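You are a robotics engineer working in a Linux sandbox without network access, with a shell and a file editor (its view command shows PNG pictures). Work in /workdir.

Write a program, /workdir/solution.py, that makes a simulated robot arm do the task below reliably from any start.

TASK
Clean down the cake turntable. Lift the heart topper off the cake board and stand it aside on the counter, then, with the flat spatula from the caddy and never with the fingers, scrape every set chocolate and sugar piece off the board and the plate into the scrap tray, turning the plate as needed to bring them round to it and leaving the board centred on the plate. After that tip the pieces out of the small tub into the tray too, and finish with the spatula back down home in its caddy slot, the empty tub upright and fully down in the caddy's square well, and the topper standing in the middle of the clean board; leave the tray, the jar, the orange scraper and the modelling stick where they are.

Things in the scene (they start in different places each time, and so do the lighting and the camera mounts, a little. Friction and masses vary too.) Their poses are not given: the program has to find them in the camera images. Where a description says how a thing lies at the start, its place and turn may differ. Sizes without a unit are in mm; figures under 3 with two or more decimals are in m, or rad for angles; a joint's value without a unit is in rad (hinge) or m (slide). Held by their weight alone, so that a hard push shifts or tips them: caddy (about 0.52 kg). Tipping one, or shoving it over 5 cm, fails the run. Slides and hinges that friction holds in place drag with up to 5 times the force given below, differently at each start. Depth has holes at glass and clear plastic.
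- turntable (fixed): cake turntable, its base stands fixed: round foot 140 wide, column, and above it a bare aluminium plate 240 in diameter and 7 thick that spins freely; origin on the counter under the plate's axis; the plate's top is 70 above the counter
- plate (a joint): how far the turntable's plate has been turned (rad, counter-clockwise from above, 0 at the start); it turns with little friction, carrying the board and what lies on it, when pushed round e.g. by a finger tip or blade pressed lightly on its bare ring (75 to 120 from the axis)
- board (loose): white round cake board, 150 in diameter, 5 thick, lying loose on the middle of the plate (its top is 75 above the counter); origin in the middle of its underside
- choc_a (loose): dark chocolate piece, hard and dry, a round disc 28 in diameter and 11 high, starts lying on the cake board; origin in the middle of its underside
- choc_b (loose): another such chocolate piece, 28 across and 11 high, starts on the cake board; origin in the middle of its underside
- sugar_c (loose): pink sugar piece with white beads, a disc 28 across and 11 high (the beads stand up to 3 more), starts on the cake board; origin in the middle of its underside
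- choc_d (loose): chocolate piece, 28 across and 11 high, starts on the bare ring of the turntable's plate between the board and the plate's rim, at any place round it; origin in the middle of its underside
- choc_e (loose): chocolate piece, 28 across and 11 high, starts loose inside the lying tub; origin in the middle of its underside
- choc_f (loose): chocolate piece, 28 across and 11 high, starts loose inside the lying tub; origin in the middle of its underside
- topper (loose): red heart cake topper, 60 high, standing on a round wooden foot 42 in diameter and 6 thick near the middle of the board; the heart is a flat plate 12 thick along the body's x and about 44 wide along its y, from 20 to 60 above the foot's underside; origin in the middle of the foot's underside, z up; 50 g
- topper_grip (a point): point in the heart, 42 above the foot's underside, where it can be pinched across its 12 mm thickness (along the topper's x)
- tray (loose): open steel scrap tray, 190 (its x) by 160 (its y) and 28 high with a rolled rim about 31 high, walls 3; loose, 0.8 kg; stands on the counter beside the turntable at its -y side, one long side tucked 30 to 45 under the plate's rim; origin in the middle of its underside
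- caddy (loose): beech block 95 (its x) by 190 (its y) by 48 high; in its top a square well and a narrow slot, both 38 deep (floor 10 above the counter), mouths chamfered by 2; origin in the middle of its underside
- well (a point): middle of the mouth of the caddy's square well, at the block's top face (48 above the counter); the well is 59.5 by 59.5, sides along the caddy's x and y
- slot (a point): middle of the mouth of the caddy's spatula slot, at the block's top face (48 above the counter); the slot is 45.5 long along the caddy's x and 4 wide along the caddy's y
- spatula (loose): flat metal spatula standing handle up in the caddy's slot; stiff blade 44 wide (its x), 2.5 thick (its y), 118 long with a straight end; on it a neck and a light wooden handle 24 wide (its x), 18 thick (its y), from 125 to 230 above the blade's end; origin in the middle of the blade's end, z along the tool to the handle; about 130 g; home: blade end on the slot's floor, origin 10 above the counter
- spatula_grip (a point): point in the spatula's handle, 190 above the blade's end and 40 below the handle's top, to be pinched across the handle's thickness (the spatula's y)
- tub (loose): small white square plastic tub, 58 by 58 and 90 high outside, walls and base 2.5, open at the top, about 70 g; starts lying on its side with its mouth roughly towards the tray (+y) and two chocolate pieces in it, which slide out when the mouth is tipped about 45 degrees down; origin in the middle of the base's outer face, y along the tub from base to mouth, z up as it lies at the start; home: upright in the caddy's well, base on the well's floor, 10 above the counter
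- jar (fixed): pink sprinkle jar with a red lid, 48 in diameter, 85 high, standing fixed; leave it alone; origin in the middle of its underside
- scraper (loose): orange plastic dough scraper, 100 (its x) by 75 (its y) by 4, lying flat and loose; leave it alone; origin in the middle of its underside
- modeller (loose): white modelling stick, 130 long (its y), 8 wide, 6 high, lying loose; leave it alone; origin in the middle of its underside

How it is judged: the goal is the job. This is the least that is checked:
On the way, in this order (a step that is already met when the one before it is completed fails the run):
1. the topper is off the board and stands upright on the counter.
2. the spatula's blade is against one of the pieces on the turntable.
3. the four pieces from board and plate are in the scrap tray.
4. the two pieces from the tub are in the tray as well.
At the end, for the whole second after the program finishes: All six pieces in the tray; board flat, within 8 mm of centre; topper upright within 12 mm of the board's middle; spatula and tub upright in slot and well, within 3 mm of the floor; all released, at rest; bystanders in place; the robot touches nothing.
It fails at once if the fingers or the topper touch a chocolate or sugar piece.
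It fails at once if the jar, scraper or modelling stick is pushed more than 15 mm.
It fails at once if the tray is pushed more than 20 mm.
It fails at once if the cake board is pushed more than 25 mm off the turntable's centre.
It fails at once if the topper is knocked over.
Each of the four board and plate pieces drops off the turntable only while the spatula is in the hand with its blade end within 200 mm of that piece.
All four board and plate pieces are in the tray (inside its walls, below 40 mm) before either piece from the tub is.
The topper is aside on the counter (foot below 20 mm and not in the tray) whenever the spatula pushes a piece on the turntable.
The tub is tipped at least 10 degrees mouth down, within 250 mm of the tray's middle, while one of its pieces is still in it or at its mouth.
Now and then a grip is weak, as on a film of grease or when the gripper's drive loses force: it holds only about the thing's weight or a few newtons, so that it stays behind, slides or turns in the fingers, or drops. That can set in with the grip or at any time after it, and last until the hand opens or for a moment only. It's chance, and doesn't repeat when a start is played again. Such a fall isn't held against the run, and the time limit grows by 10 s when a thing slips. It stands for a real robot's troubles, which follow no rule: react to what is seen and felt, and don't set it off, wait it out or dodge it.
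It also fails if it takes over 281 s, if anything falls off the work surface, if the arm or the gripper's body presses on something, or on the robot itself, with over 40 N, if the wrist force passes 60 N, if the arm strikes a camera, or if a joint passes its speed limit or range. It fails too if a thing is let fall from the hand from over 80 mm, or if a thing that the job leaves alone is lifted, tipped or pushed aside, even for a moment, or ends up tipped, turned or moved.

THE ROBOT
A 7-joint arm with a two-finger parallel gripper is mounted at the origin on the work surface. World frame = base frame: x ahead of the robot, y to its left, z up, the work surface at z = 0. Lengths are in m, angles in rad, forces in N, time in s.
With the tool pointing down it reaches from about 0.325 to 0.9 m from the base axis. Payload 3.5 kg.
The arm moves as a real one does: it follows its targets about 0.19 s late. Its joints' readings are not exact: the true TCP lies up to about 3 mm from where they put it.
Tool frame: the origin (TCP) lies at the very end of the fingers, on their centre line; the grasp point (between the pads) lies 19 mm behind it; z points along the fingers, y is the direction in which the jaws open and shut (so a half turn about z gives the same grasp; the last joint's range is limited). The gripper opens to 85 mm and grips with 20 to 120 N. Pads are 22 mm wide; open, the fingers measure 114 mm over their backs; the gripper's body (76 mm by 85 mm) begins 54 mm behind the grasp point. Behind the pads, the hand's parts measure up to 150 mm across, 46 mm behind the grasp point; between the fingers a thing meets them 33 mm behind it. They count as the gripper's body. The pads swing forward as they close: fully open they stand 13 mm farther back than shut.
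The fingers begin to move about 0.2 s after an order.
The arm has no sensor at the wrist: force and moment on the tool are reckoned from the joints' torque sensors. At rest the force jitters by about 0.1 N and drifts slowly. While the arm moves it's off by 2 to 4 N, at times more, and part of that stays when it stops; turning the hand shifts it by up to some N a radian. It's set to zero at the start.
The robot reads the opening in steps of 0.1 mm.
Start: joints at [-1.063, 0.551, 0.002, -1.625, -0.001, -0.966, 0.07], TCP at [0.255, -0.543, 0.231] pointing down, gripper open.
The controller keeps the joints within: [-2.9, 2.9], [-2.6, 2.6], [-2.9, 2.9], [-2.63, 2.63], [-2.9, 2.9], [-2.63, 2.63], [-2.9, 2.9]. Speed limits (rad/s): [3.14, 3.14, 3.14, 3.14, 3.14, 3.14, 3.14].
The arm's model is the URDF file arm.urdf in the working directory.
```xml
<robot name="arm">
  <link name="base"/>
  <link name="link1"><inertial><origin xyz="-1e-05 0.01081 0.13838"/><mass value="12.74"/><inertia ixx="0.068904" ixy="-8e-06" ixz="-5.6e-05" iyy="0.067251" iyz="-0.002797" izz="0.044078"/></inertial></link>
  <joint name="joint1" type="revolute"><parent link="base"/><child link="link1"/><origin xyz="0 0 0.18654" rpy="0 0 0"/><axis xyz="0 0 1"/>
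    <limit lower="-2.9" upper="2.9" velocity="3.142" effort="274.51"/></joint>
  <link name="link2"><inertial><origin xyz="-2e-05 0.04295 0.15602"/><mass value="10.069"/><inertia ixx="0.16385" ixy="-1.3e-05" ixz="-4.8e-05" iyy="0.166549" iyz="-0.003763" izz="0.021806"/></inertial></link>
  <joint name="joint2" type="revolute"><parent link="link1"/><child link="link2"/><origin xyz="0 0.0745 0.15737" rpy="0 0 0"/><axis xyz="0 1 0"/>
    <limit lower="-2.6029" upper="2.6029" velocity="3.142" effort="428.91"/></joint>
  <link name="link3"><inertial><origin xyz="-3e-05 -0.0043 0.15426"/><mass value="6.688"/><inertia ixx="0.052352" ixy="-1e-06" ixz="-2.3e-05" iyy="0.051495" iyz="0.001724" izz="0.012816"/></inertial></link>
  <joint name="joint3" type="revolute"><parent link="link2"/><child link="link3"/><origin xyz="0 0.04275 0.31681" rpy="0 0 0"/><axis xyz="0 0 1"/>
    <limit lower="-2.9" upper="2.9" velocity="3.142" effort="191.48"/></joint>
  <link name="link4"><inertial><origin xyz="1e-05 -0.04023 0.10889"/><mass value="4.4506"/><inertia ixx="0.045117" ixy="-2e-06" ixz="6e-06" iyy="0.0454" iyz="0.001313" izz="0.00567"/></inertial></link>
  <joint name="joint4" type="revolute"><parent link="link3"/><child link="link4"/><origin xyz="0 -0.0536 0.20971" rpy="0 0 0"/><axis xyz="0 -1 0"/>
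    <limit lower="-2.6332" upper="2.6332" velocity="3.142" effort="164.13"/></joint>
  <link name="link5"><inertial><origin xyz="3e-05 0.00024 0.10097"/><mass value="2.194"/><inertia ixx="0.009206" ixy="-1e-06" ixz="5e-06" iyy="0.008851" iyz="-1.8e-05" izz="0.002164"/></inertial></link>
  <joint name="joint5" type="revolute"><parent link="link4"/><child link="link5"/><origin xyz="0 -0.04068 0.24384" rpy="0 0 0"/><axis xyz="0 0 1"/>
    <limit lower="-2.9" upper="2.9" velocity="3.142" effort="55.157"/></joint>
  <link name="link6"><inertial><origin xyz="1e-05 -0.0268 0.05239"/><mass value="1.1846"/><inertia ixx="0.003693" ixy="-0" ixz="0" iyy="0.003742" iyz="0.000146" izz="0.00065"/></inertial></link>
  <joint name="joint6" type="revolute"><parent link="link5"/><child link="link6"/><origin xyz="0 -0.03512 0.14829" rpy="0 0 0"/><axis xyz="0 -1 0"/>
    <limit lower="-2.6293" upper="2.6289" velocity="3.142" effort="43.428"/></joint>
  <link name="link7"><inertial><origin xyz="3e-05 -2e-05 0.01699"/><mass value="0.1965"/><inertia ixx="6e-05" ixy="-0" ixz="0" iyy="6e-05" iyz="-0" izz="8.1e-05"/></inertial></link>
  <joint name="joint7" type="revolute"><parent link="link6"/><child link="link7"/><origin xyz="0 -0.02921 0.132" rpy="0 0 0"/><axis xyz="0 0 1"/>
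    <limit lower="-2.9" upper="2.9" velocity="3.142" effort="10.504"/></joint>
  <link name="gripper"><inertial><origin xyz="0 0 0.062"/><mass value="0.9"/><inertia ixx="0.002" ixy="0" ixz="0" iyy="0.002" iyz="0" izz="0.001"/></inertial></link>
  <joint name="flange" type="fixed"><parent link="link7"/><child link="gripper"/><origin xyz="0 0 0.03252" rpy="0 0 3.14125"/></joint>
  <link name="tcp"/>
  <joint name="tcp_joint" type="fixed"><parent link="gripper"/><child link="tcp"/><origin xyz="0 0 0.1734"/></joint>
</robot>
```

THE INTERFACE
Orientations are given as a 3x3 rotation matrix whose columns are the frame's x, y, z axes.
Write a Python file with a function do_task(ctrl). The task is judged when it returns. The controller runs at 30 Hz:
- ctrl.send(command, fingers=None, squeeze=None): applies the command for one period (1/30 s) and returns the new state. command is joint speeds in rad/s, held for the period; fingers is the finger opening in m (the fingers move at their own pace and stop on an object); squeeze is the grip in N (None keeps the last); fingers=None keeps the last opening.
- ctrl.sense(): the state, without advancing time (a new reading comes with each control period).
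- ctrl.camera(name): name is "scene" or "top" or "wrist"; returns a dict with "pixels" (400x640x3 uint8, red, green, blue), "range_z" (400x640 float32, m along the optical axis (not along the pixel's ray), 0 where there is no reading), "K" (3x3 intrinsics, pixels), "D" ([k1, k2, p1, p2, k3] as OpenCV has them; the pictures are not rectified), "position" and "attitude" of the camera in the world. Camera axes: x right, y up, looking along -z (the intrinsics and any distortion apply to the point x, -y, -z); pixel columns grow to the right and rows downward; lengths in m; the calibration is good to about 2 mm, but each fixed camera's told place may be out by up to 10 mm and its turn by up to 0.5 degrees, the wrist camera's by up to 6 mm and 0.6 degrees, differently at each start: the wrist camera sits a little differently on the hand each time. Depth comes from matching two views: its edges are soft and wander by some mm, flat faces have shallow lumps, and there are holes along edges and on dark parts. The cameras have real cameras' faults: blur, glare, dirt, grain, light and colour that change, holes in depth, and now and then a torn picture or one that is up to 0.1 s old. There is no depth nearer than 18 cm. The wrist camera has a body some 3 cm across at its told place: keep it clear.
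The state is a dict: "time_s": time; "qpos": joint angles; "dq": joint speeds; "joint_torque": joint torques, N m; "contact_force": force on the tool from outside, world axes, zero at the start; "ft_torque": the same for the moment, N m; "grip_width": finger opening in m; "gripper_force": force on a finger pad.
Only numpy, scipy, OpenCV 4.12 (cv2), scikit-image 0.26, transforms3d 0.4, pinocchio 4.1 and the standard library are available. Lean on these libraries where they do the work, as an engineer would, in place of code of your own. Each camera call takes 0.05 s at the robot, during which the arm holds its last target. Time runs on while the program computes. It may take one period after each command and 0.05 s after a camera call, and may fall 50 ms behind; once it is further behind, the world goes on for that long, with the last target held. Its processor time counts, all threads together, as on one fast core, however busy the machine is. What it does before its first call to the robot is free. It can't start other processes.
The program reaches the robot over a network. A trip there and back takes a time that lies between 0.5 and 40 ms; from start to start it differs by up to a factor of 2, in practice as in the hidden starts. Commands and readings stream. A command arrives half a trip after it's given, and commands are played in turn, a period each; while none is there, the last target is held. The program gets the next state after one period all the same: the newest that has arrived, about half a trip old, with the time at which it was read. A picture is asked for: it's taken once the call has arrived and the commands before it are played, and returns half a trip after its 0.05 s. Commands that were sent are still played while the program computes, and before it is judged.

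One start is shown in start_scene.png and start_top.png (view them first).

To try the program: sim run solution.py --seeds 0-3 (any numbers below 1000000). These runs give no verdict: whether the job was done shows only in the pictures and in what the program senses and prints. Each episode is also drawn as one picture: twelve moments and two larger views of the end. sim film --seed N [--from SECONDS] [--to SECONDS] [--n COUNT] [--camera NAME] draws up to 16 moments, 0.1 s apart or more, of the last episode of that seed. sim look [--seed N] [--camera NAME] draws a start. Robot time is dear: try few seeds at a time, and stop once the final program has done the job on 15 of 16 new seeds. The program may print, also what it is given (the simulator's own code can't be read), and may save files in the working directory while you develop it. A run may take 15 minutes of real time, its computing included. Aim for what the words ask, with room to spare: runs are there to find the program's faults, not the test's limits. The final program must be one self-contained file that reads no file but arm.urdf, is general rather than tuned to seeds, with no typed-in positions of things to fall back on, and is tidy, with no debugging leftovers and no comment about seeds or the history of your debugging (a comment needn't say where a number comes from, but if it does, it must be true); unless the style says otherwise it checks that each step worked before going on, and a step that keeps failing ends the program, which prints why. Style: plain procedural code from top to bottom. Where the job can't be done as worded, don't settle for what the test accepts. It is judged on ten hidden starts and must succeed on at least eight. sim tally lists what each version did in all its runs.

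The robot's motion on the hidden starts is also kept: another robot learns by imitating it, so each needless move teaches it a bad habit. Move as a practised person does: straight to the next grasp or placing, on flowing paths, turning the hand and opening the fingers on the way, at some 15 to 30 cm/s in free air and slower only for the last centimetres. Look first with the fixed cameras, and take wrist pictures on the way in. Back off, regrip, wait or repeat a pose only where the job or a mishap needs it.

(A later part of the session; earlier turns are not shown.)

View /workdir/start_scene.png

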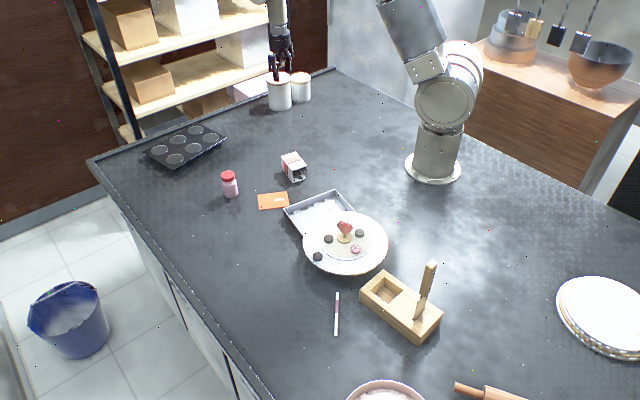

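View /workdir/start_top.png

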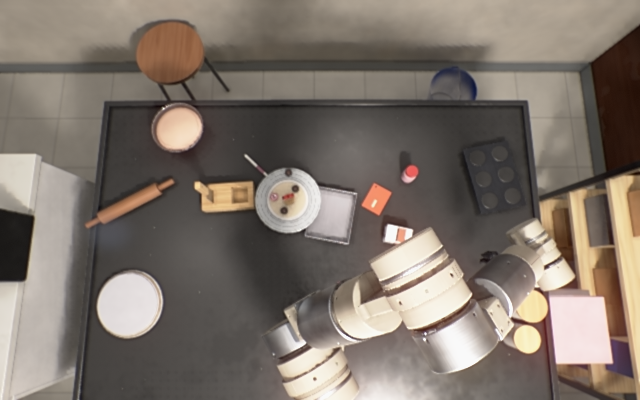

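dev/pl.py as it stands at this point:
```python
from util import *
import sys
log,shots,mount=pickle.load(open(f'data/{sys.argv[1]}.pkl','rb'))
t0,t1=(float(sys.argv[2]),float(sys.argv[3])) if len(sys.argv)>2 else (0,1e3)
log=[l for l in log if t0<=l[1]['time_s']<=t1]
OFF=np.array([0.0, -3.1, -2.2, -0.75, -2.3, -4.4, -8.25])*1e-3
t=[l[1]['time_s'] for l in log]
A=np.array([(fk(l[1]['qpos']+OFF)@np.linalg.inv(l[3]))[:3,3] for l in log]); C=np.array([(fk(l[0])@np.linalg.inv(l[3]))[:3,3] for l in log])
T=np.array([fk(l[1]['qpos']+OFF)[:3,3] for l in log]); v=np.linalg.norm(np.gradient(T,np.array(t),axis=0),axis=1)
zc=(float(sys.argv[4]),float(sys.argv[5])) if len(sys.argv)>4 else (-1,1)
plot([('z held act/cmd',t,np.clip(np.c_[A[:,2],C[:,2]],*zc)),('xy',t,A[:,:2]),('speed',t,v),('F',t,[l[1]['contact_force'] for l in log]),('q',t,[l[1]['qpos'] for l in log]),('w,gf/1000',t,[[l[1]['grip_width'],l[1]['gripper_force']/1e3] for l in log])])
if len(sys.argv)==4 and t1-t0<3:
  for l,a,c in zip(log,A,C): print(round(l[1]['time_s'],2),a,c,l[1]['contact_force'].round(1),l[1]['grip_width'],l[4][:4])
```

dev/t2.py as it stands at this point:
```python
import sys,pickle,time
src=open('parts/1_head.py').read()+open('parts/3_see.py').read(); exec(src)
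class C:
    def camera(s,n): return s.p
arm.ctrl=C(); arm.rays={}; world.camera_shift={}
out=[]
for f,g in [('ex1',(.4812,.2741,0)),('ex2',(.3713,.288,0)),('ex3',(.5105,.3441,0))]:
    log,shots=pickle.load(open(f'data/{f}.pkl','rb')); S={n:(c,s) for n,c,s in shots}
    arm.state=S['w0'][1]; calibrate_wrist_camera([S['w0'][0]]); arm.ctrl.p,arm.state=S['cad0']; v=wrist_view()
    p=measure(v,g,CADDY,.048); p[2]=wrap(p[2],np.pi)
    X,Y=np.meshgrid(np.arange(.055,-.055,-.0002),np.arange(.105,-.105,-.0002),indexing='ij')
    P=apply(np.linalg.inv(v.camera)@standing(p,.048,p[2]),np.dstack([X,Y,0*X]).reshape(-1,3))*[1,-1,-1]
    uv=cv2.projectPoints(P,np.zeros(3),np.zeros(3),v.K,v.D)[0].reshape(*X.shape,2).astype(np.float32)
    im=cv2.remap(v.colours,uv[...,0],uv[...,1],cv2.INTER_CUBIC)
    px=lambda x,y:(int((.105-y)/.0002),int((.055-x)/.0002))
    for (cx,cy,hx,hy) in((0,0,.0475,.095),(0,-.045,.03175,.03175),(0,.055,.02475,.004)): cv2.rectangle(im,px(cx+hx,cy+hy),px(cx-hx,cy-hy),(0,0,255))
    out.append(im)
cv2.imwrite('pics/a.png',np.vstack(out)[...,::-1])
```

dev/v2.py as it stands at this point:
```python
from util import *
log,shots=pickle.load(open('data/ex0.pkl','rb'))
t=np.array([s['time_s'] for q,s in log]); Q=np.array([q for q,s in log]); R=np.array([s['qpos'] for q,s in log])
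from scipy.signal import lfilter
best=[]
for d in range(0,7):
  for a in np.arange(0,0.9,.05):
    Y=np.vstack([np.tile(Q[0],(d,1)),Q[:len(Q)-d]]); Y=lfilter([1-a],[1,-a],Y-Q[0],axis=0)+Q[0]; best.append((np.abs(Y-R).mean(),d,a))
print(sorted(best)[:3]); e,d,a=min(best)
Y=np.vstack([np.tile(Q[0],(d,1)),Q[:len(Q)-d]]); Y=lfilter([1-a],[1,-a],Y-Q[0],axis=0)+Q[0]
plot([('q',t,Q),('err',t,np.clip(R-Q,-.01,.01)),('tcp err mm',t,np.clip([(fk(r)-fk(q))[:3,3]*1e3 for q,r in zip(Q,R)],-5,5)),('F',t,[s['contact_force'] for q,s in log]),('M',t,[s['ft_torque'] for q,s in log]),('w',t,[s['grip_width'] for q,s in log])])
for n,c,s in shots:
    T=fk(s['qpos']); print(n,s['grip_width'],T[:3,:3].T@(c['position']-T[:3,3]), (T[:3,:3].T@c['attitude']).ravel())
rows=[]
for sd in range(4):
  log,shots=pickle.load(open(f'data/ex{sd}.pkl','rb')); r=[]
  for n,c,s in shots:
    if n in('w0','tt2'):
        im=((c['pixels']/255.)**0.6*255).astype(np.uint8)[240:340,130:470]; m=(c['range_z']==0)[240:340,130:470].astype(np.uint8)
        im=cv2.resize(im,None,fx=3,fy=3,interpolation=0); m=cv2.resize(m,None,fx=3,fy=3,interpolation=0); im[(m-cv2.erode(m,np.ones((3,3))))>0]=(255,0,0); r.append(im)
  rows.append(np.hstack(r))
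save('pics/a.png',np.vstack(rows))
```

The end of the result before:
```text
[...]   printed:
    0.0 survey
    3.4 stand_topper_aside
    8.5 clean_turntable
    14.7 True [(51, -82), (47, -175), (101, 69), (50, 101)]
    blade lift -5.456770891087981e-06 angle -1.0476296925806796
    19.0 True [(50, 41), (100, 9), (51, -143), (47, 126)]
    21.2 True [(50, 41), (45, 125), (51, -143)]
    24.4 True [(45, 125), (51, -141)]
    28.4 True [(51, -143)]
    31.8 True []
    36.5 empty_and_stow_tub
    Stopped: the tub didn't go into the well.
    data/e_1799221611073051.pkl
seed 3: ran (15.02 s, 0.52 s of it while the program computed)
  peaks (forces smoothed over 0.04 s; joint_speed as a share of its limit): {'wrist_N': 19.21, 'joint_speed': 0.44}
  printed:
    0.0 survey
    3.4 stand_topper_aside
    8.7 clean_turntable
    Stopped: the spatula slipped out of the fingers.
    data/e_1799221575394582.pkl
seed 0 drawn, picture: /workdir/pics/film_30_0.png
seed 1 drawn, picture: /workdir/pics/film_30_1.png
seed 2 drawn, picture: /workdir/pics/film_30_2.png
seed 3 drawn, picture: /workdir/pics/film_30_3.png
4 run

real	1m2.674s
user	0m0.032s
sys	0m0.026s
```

```bash
cd /workdir; python3 dev/pl.py r2 47 75 0.04 0.06; cp pics/p.png pics/p2.png; python3 dev/pl.py r1 14 25 0.066 0.08; cp pics/p.png pics/p1.png;  python3 dev/pl.py r3 11.8 14.2 | cut -c1-85 | awk 'NR%2'; python3 dev/pl.py r0 46 47.5 | cut -c1-120 | tail -14
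```

View /workdir/pics/p2.png

View /workdir/pics/p1.png

View /workdir/pics/film_30_0.png

View /workdir/pics/film_30_1.png

```text
11.82 [0.5241 0.3977 0.2039] [0.5239 0.3977 0.2006] [-1.6 -0.7 -2. ] 0.05003100000000
11.88 [0.5243 0.3978 0.2008] [0.5239 0.3977 0.1985] [-0.9 -0.2 -2. ] 0.05003100000000
11.95 [0.5243 0.3978 0.1988] [0.5239 0.3977 0.1974] [-0.1  0.6 -2. ] 0.05003100000000
12.02 [0.5243 0.3978 0.1978] [0.5239 0.3977 0.197 ] [-0.9  0.2 -1.8] 0.05003100000000
12.08 [0.5244 0.3978 0.1975] [0.5239 0.3977 0.197 ] [-0.9  0.  -1.7] 0.05003100000000
12.15 [0.5245 0.3979 0.1976] [0.5239 0.3977 0.197 ] [-0.8  0.2 -1.7] 0.05003100000000
12.22 [0.5245 0.3979 0.1975] [0.5239 0.3977 0.197 ] [-1.   0.2 -1.8] 0.05003100000000
12.28 [0.5245 0.3978 0.1974] [0.5239 0.3977 0.197 ] [-0.7  0.1 -1.7] 0.05003100000000
12.35 [0.5244 0.3978 0.1973] [0.5239 0.3977 0.197 ] [-0.8  0.1 -1.7] 0.05003100000000
12.42 [0.5244 0.3978 0.1972] [0.5239 0.3977 0.197 ] [-0.8 -0.2 -1.7] 0.041638 ['pause
12.48 [0.5244 0.3977 0.1971] [0.5239 0.3977 0.197 ] [-0.9  0.  -1.8] 0.03171900000000
12.55 [0.5244 0.3978 0.1971] [0.5239 0.3977 0.197 ] [-1.   0.4 -1.6] 0.02169100000000
12.62 [0.5246 0.3979 0.1972] [0.5239 0.3977 0.197 ] [-0.   0.9 -3.4] 0.01754900000000
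12.68 [0.5244 0.3978 0.1971] [0.5239 0.3977 0.197 ] [-1.5 -0.2  0.5] 0.01754900000000
12.75 [0.5241 0.3981 0.01  ] [0.5233 0.3979 0.0099] [-1.2 -0.3 -0.8] 0.01754900000000
12.82 [0.5241 0.3982 0.01  ] [0.5233 0.3979 0.0101] [-1.4  0.2 -0.8] 0.01754900000000
12.88 [0.5239 0.3981 0.0099] [0.5233 0.3979 0.0119] [-1.5  0.5 -1.6] 0.017876 ['play'
12.95 [0.5224 0.3971 0.0105] [0.5233 0.3979 0.0167] [-0.4  0.4 -4.1] 0.017985 ['play'
13.02 [0.5217 0.3967 0.0149] [0.5234 0.398  0.0252] [-0.8  1.  -4. ] 0.01809400000000
13.08 [0.5223 0.3967 0.024 ] [0.5235 0.398  0.0367] [-1.7  0.8 -3.5] 0.01809400000000
13.15 [0.5234 0.3969 0.0364] [0.5235 0.398  0.0498] [-0.6 -0.4 -3.1] 0.017985 ['play'
13.22 [0.5241 0.3973 0.05  ] [0.5235 0.398  0.0631] [-0.4 -0.6 -2.3] 0.017876 ['play'
13.28 [0.5244 0.3974 0.0636] [0.5235 0.398  0.0765] [-1.  -0.4 -2.3] 0.01046400000000
13.35 [0.5248 0.3973 0.0771] [0.5234 0.398  0.0888] [-1.  -0.4 -3. ] 0.000763 ['brake
13.42 [0.5254 0.3979 0.0894] [0.5233 0.3979 0.0974] [-1.3 -0.6 -1. ] 0.0 ['brake', 'p
13.48 [0.5256 0.3985 0.0984] [0.5231 0.3978 0.1021] [-0.7  0.1 -0.5] 0.0 ['brake', 'p
13.55 [0.5252 0.3985 0.1029] [0.5231 0.3977 0.1031] [-0.7  0.8 -1.1] 0.0 ['pause', 'b
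13.62 [0.5242 0.3981 0.1033] [0.5231 0.3977 0.1031] [-0.2  0.6 -2.2] 0.0 ['pause', 'b
13.68 [0.5231 0.3974 0.1025] [0.5231 0.3977 0.1031] [-0.4  0.6 -1.8] 0.0 ['pause', 'b
46.41 [ 0.5869 -0.3422  0.0466] [ 0.5866 -0.3417  0.0397] [ -7.6 -10.6  -0.7] 0.072049 ['play', 'move', 'pick_tub', 'emp
46.44 [ 0.5867 -0.3421  0.043 ] [ 0.5865 -0.3417  0.037 ] [ -7.5 -10.7  -1. ] 0.072049 ['play', 'move', 'pick_tub', 'emp
46.48 [ 0.5867 -0.342   0.0398] [ 0.5865 -0.3417  0.0345] [ -6.8 -11.1  -1.2] 0.072049 ['play', 'move', 'pick_tub', 'emp
46.51 [ 0.5866 -0.342   0.037 ] [ 0.5865 -0.3417  0.0325] [ -7.1 -10.6  -0.6] 0.072049 ['play', 'move', 'pick_tub', 'emp
46.54 [ 0.5866 -0.342   0.0346] [ 0.5865 -0.3417  0.0306] [ -6.5 -11.6   0.4] 0.072049 ['play', 'move', 'pick_tub', 'emp
46.58 [ 0.5867 -0.342   0.0326] [ 0.5865 -0.3417  0.0291] [ -5.5 -10.5   0.1] 0.072049 ['play', 'move', 'pick_tub', 'emp
46.61 [ 0.5867 -0.3421  0.031 ] [ 0.5865 -0.3417  0.0278] [-10.8  -4.1  20.7] 0.072049 ['play', 'move', 'pick_tub', 'emp
46.64 [ 0.5866 -0.3422  0.0307] [ 0.5867 -0.3421  0.031 ] [-11.7  -4.7  16.2] 0.072049 ['halt', 'play', 'move', 'pick_tu
46.67 [ 0.5865 -0.3423  0.0305] [ 0.5867 -0.3421  0.031 ] [-15.   -1.6  24.7] 0.072049 ['pause', 'play', 'move', 'pick_t
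46.71 [ 0.5866 -0.3423  0.0305] [ 0.5867 -0.3421  0.031 ] [-13.7  -3.3  21.7] 0.072049 ['pause', 'play', 'move', 'pick_t
46.74 [ 0.5865 -0.3423  0.0305] [ 0.5867 -0.3421  0.031 ] [-12.7  -3.6  18. ] 0.072049 ['pause', 'play', 'move', 'pick_t
46.77 [ 0.5865 -0.3423  0.0305] [ 0.5867 -0.3421  0.031 ] [-11.1  -4.7  13.7] 0.072049 ['pause', 'play', 'move', 'pick_t
46.81 [ 0.5865 -0.3422  0.0306] [ 0.5867 -0.3421  0.031 ] [-10.5  -6.   10.8] 0.072049 ['pause', 'play', 'move', 'pick_t
46.84 [ 0.5865 -0.3422  0.0306] [ 0.5867 -0.3421  0.031 ] [-9.9 -6.6  8.6] 0.072049 ['pause', 'play', 'move', 'pick_tub'
```

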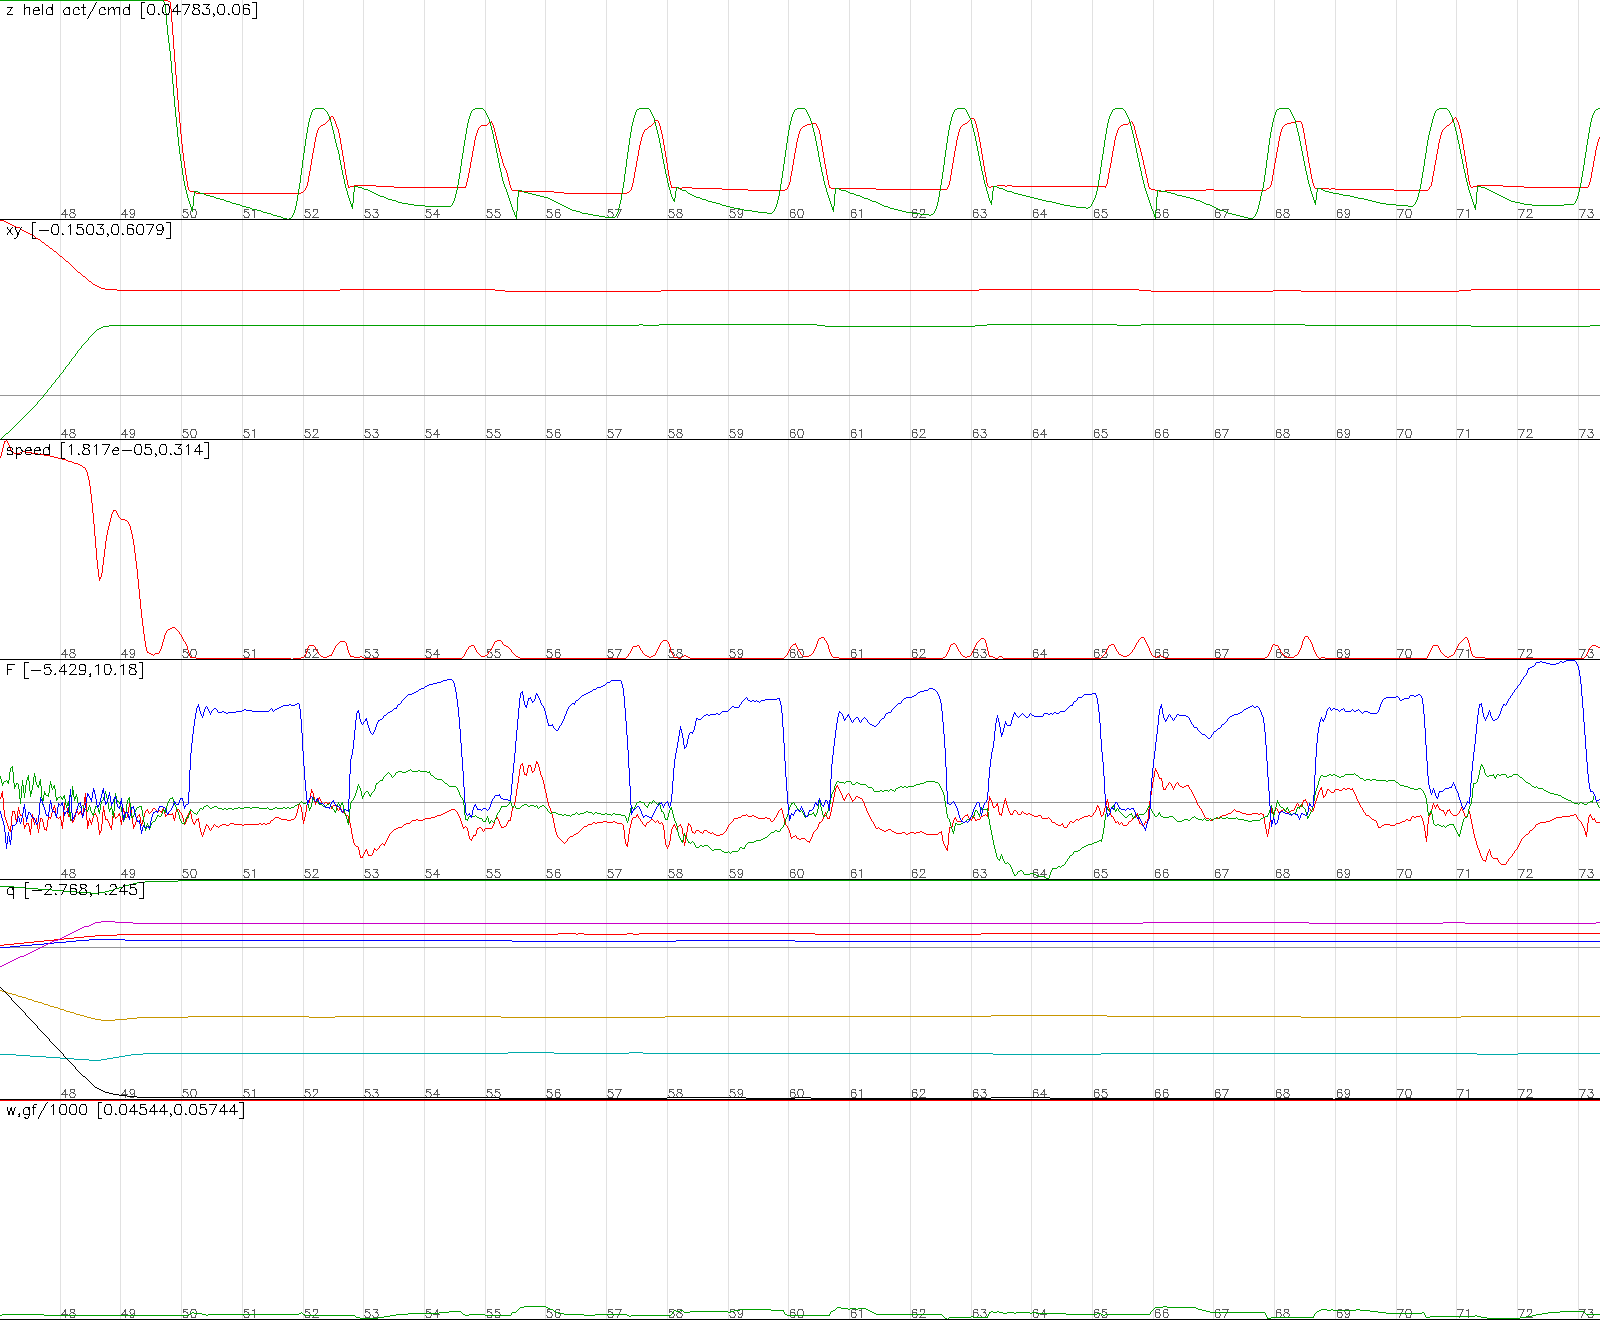

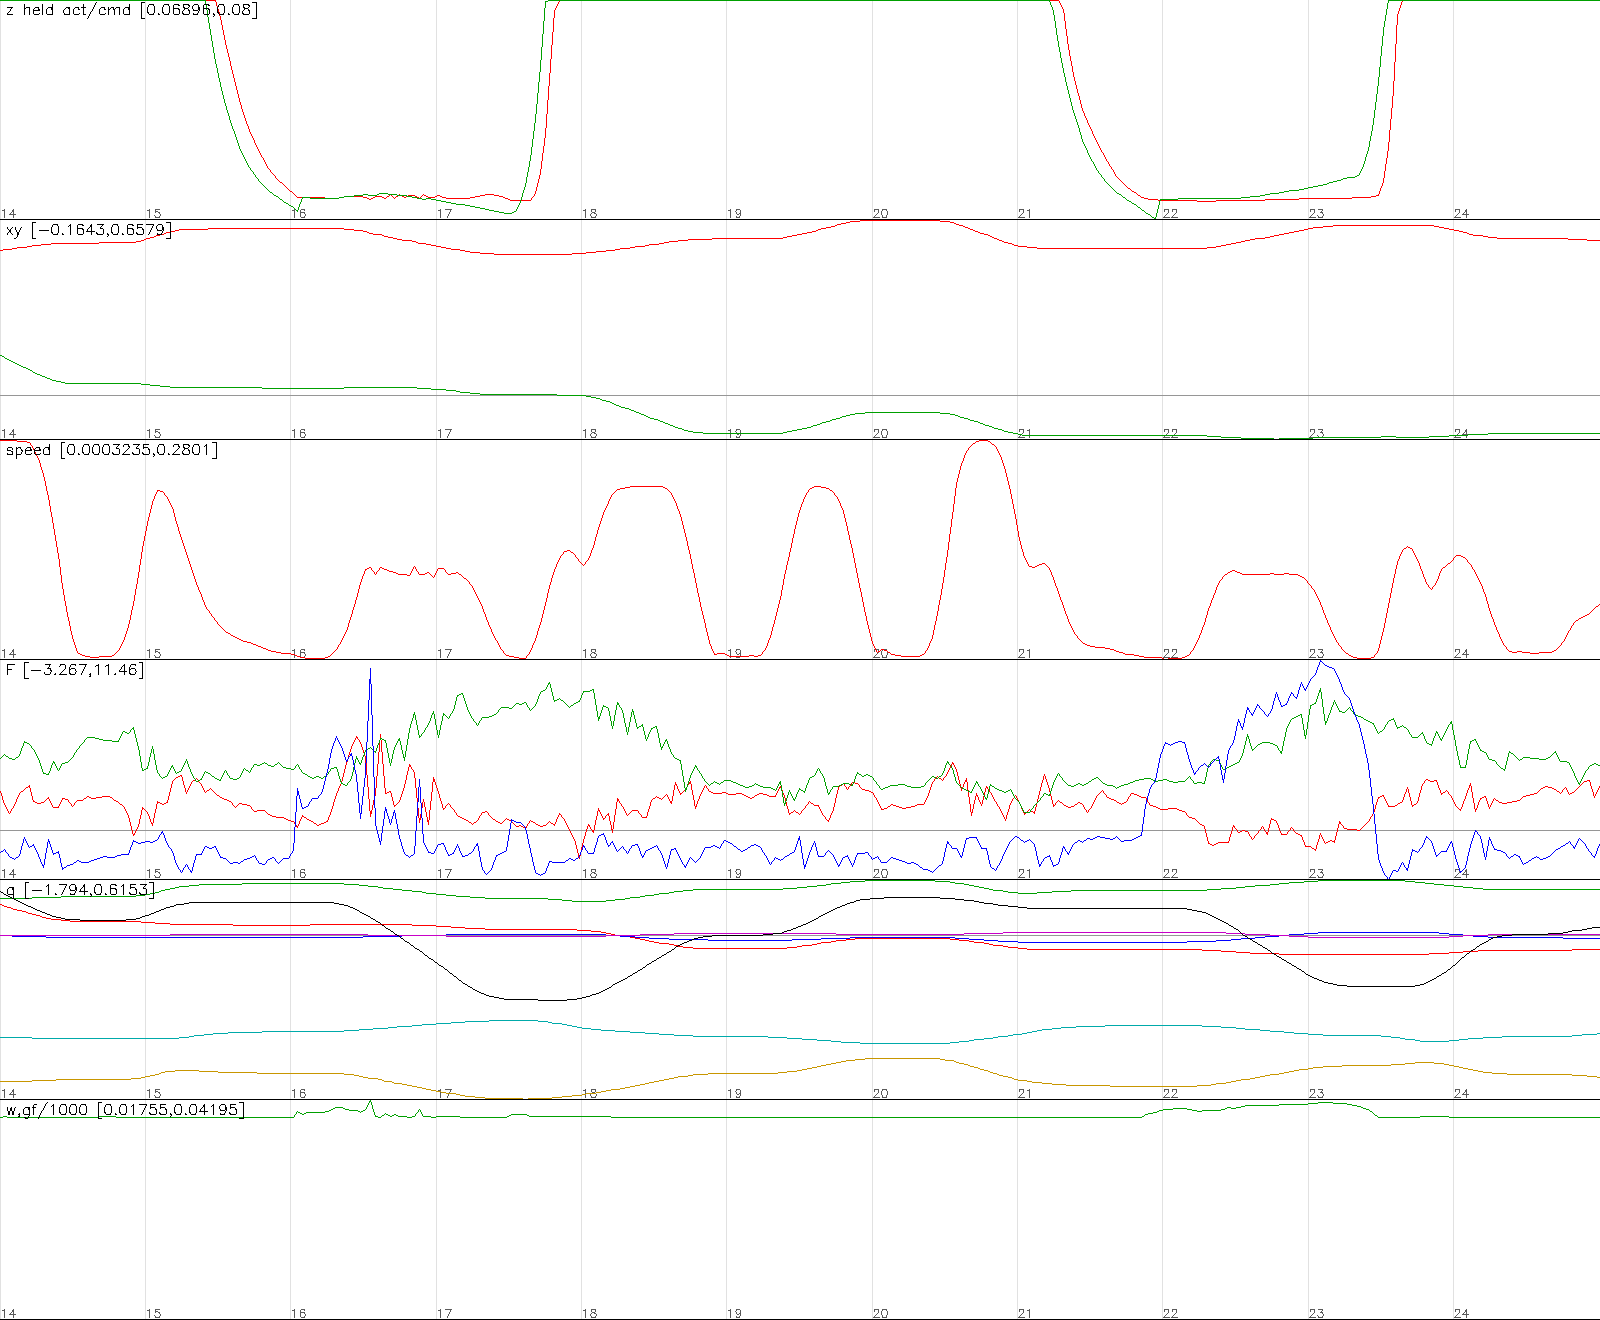

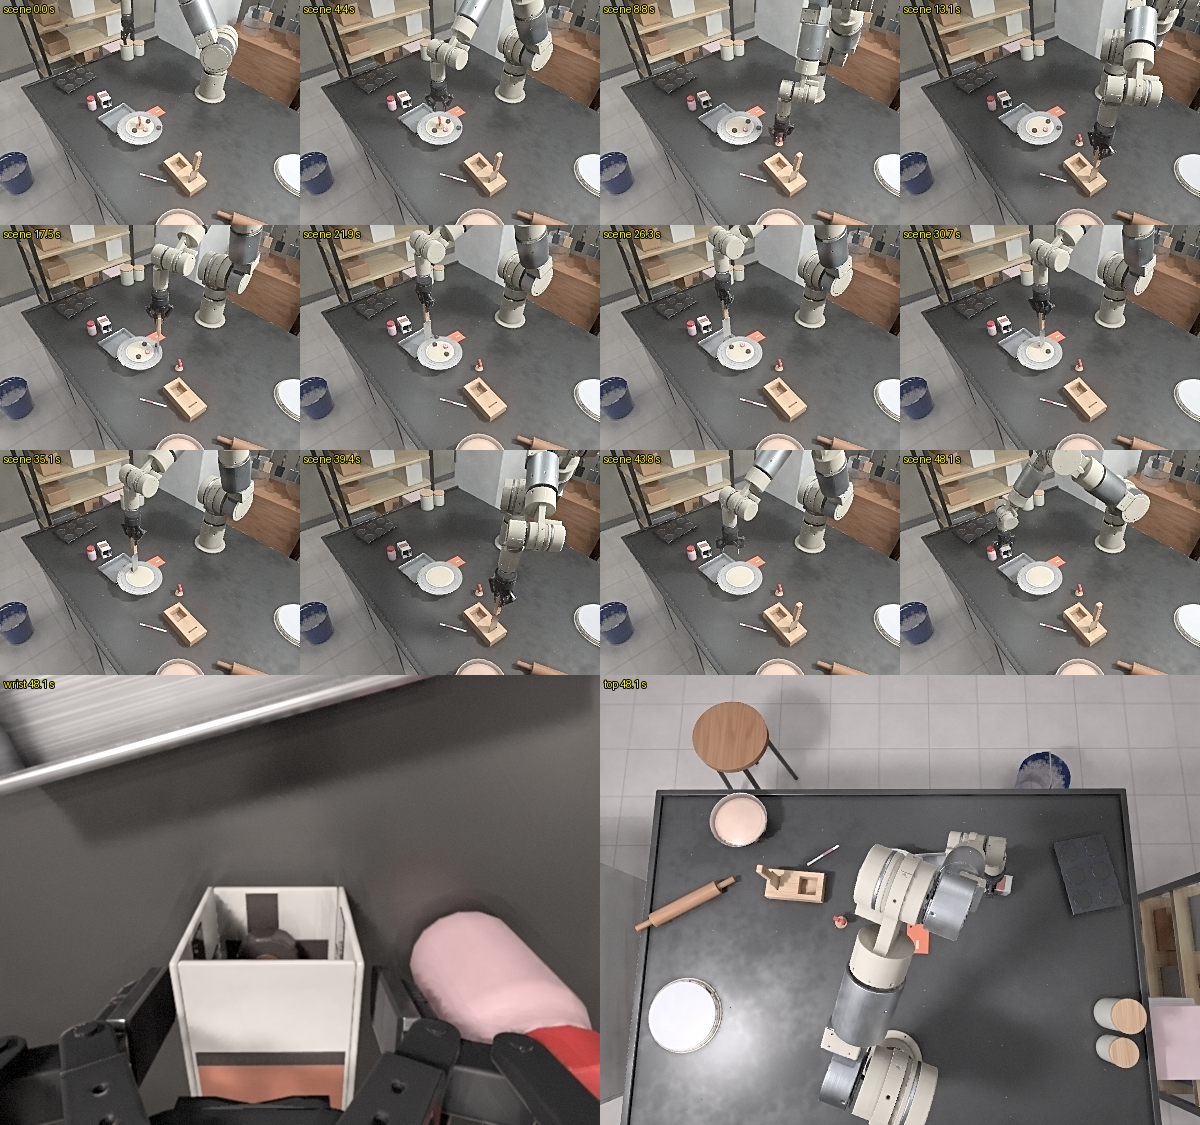

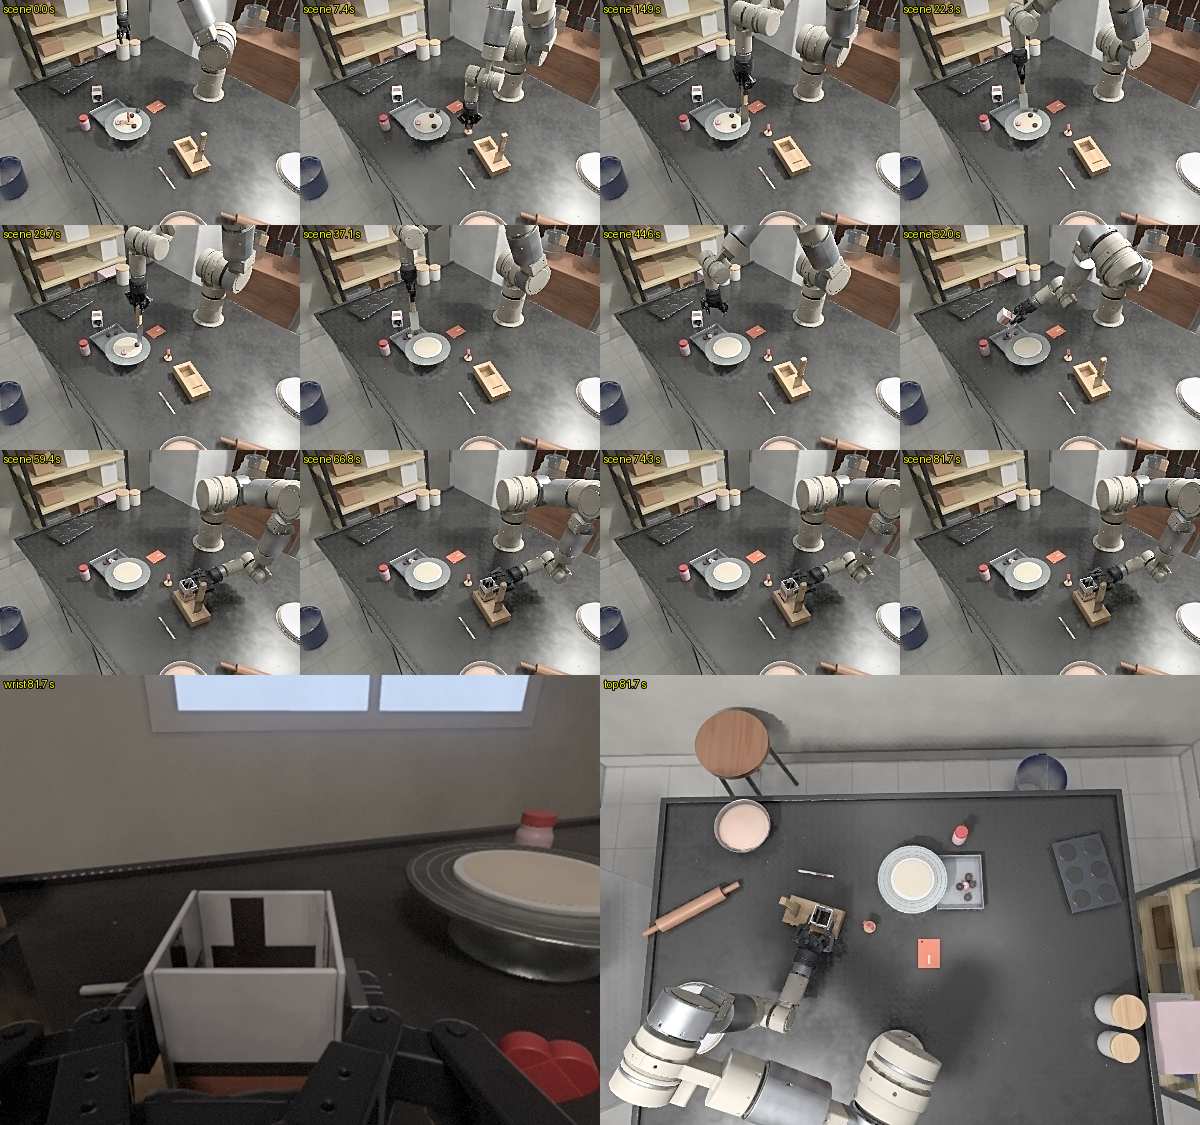

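```bash
cd /workdir; cat > dev/ov2.py <<'E'
import sys,pickle
exec(open('solution.py').read())
np.set_printoptions(precision=4,suppress=True,linewidth=200)
ims=[]
for f in sys.argv[1:]:
  log,shots,arm.mount=pickle.load(open(f'data/{f}.pkl','rb')); arm.rays={}
  for n,c,s,held,g,w,who in shots[-2:]:
    arm.state=s; cam=true_tool_pose(c)@arm.mount; k=2
    im=cv2.resize(c['pixels'],None,fx=k,fy=k,interpolation=cv2.INTER_CUBIC)
    def draw(P,col):
        p=cv2.projectPoints(P*[1,-1,-1],np.zeros(3),np.zeros(3),c['K'],c['D'])[0].reshape(-1,2); cv2.polylines(im,[((p+.5)*k-.5).round().astype(np.int32)],True,col)
    T=np.linalg.inv(cam)@standing(w['caddy'],.048,w['caddy'][2]); sq=np.array([[1,1,0],[1,-1,0],[-1,-1,0],[-1,1,0]])
    draw(apply(T,sq*[.0475,.095,0]),(0,255,0)); draw(apply(T,sq*[.03,.03,0]+[0,-.045,0]),(0,255,0)); draw(apply(T,sq[:,[0,2,1]]*[.022,0,.04]+[0,.055,.04]),(0,255,255))
    draw(apply(np.linalg.inv(arm.mount)@np.linalg.inv(g),sq[:,[0,2,1]]*.029),(255,0,0))
    ims.append(im[250:,200:]); print(w['caddy']); print(np.linalg.inv(standing(w['caddy'],.048,w['caddy'][2]))@true_tool_pose(c)@np.linalg.inv(g))
cv2.imwrite('pics/a.png',np.vstack([np.hstack(ims[i:i+2]) for i in range(0,len(ims),2)])[...,::-1])
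E
python3 dev/ov2.py x2 x3; python3 - <<'E'
import pickle,numpy as np
np.set_printoptions(precision=4,suppress=True,linewidth=200)
for f in('r1','r2','x2','x3'):
    log,shots,m=pickle.load(open(f'data/{f}.pkl','rb')); print(f,shots[-1][5]['caddy']); print(np.linalg.inv(log[-1][3]))
E
```

View /workdir/pics/a.png

```text
[0.3713 0.2874 6.1308]
[[ 0.0009 -0.0019  1.      0.0002]
 [ 1.      0.0016 -0.0009 -0.0452]
 [-0.0016  1.      0.0019  0.017 ]
 [ 0.      0.      0.      1.    ]]
[0.3713 0.2874 6.1308]
[[ 0.0005  0.0019  1.     -0.0006]
 [ 1.      0.0024 -0.0005 -0.0452]
 [-0.0024  1.     -0.0019  0.0006]
 [ 0.      0.      0.      1.    ]]
[0.5105 0.344  6.0273]
[[ 0.0015 -0.0016  1.      0.0005]
 [ 1.      0.0013 -0.0015 -0.0452]
 [-0.0013  1.      0.0016  0.0175]
 [ 0.      0.      0.      1.    ]]
[0.5105 0.344  6.0273]
[[-0.0008  0.0009  1.     -0.0001]
 [ 1.      0.0019  0.0008 -0.0456]
 [-0.0019  1.     -0.0009 -0.0365]
 [ 0.      0.      0.      1.    ]]
r1 [0.481  0.2742 5.9589]
[[ 0.      0.9848 -0.1736 -0.0643]
 [ 1.     -0.      0.      0.    ]
 [ 0.     -0.1736 -0.9848  0.0079]
 [ 0.      0.      0.      1.    ]]
r2 [0.3711 0.2878 6.1282]
[[ 0.      0.9848 -0.1736 -0.064 ]
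 [ 1.     -0.      0.      0.    ]
 [ 0.     -0.1736 -0.9848  0.0079]
 [ 0.      0.      0.      1.    ]]
x2 [0.3713 0.2874 6.1308]
[[ 0.      0.9848 -0.1736 -0.064 ]
 [ 1.     -0.      0.     -0.    ]
 [ 0.     -0.1736 -0.9848  0.0079]
 [ 0.      0.      0.      1.    ]]
x3 [0.5105 0.344  6.0273]
[[-0.      0.9848 -0.1736 -0.064 ]
 [ 1.      0.     -0.      0.    ]
 [-0.     -0.1736 -0.9848  0.0079]
 [ 0.      0.      0.      1.    ]]
```

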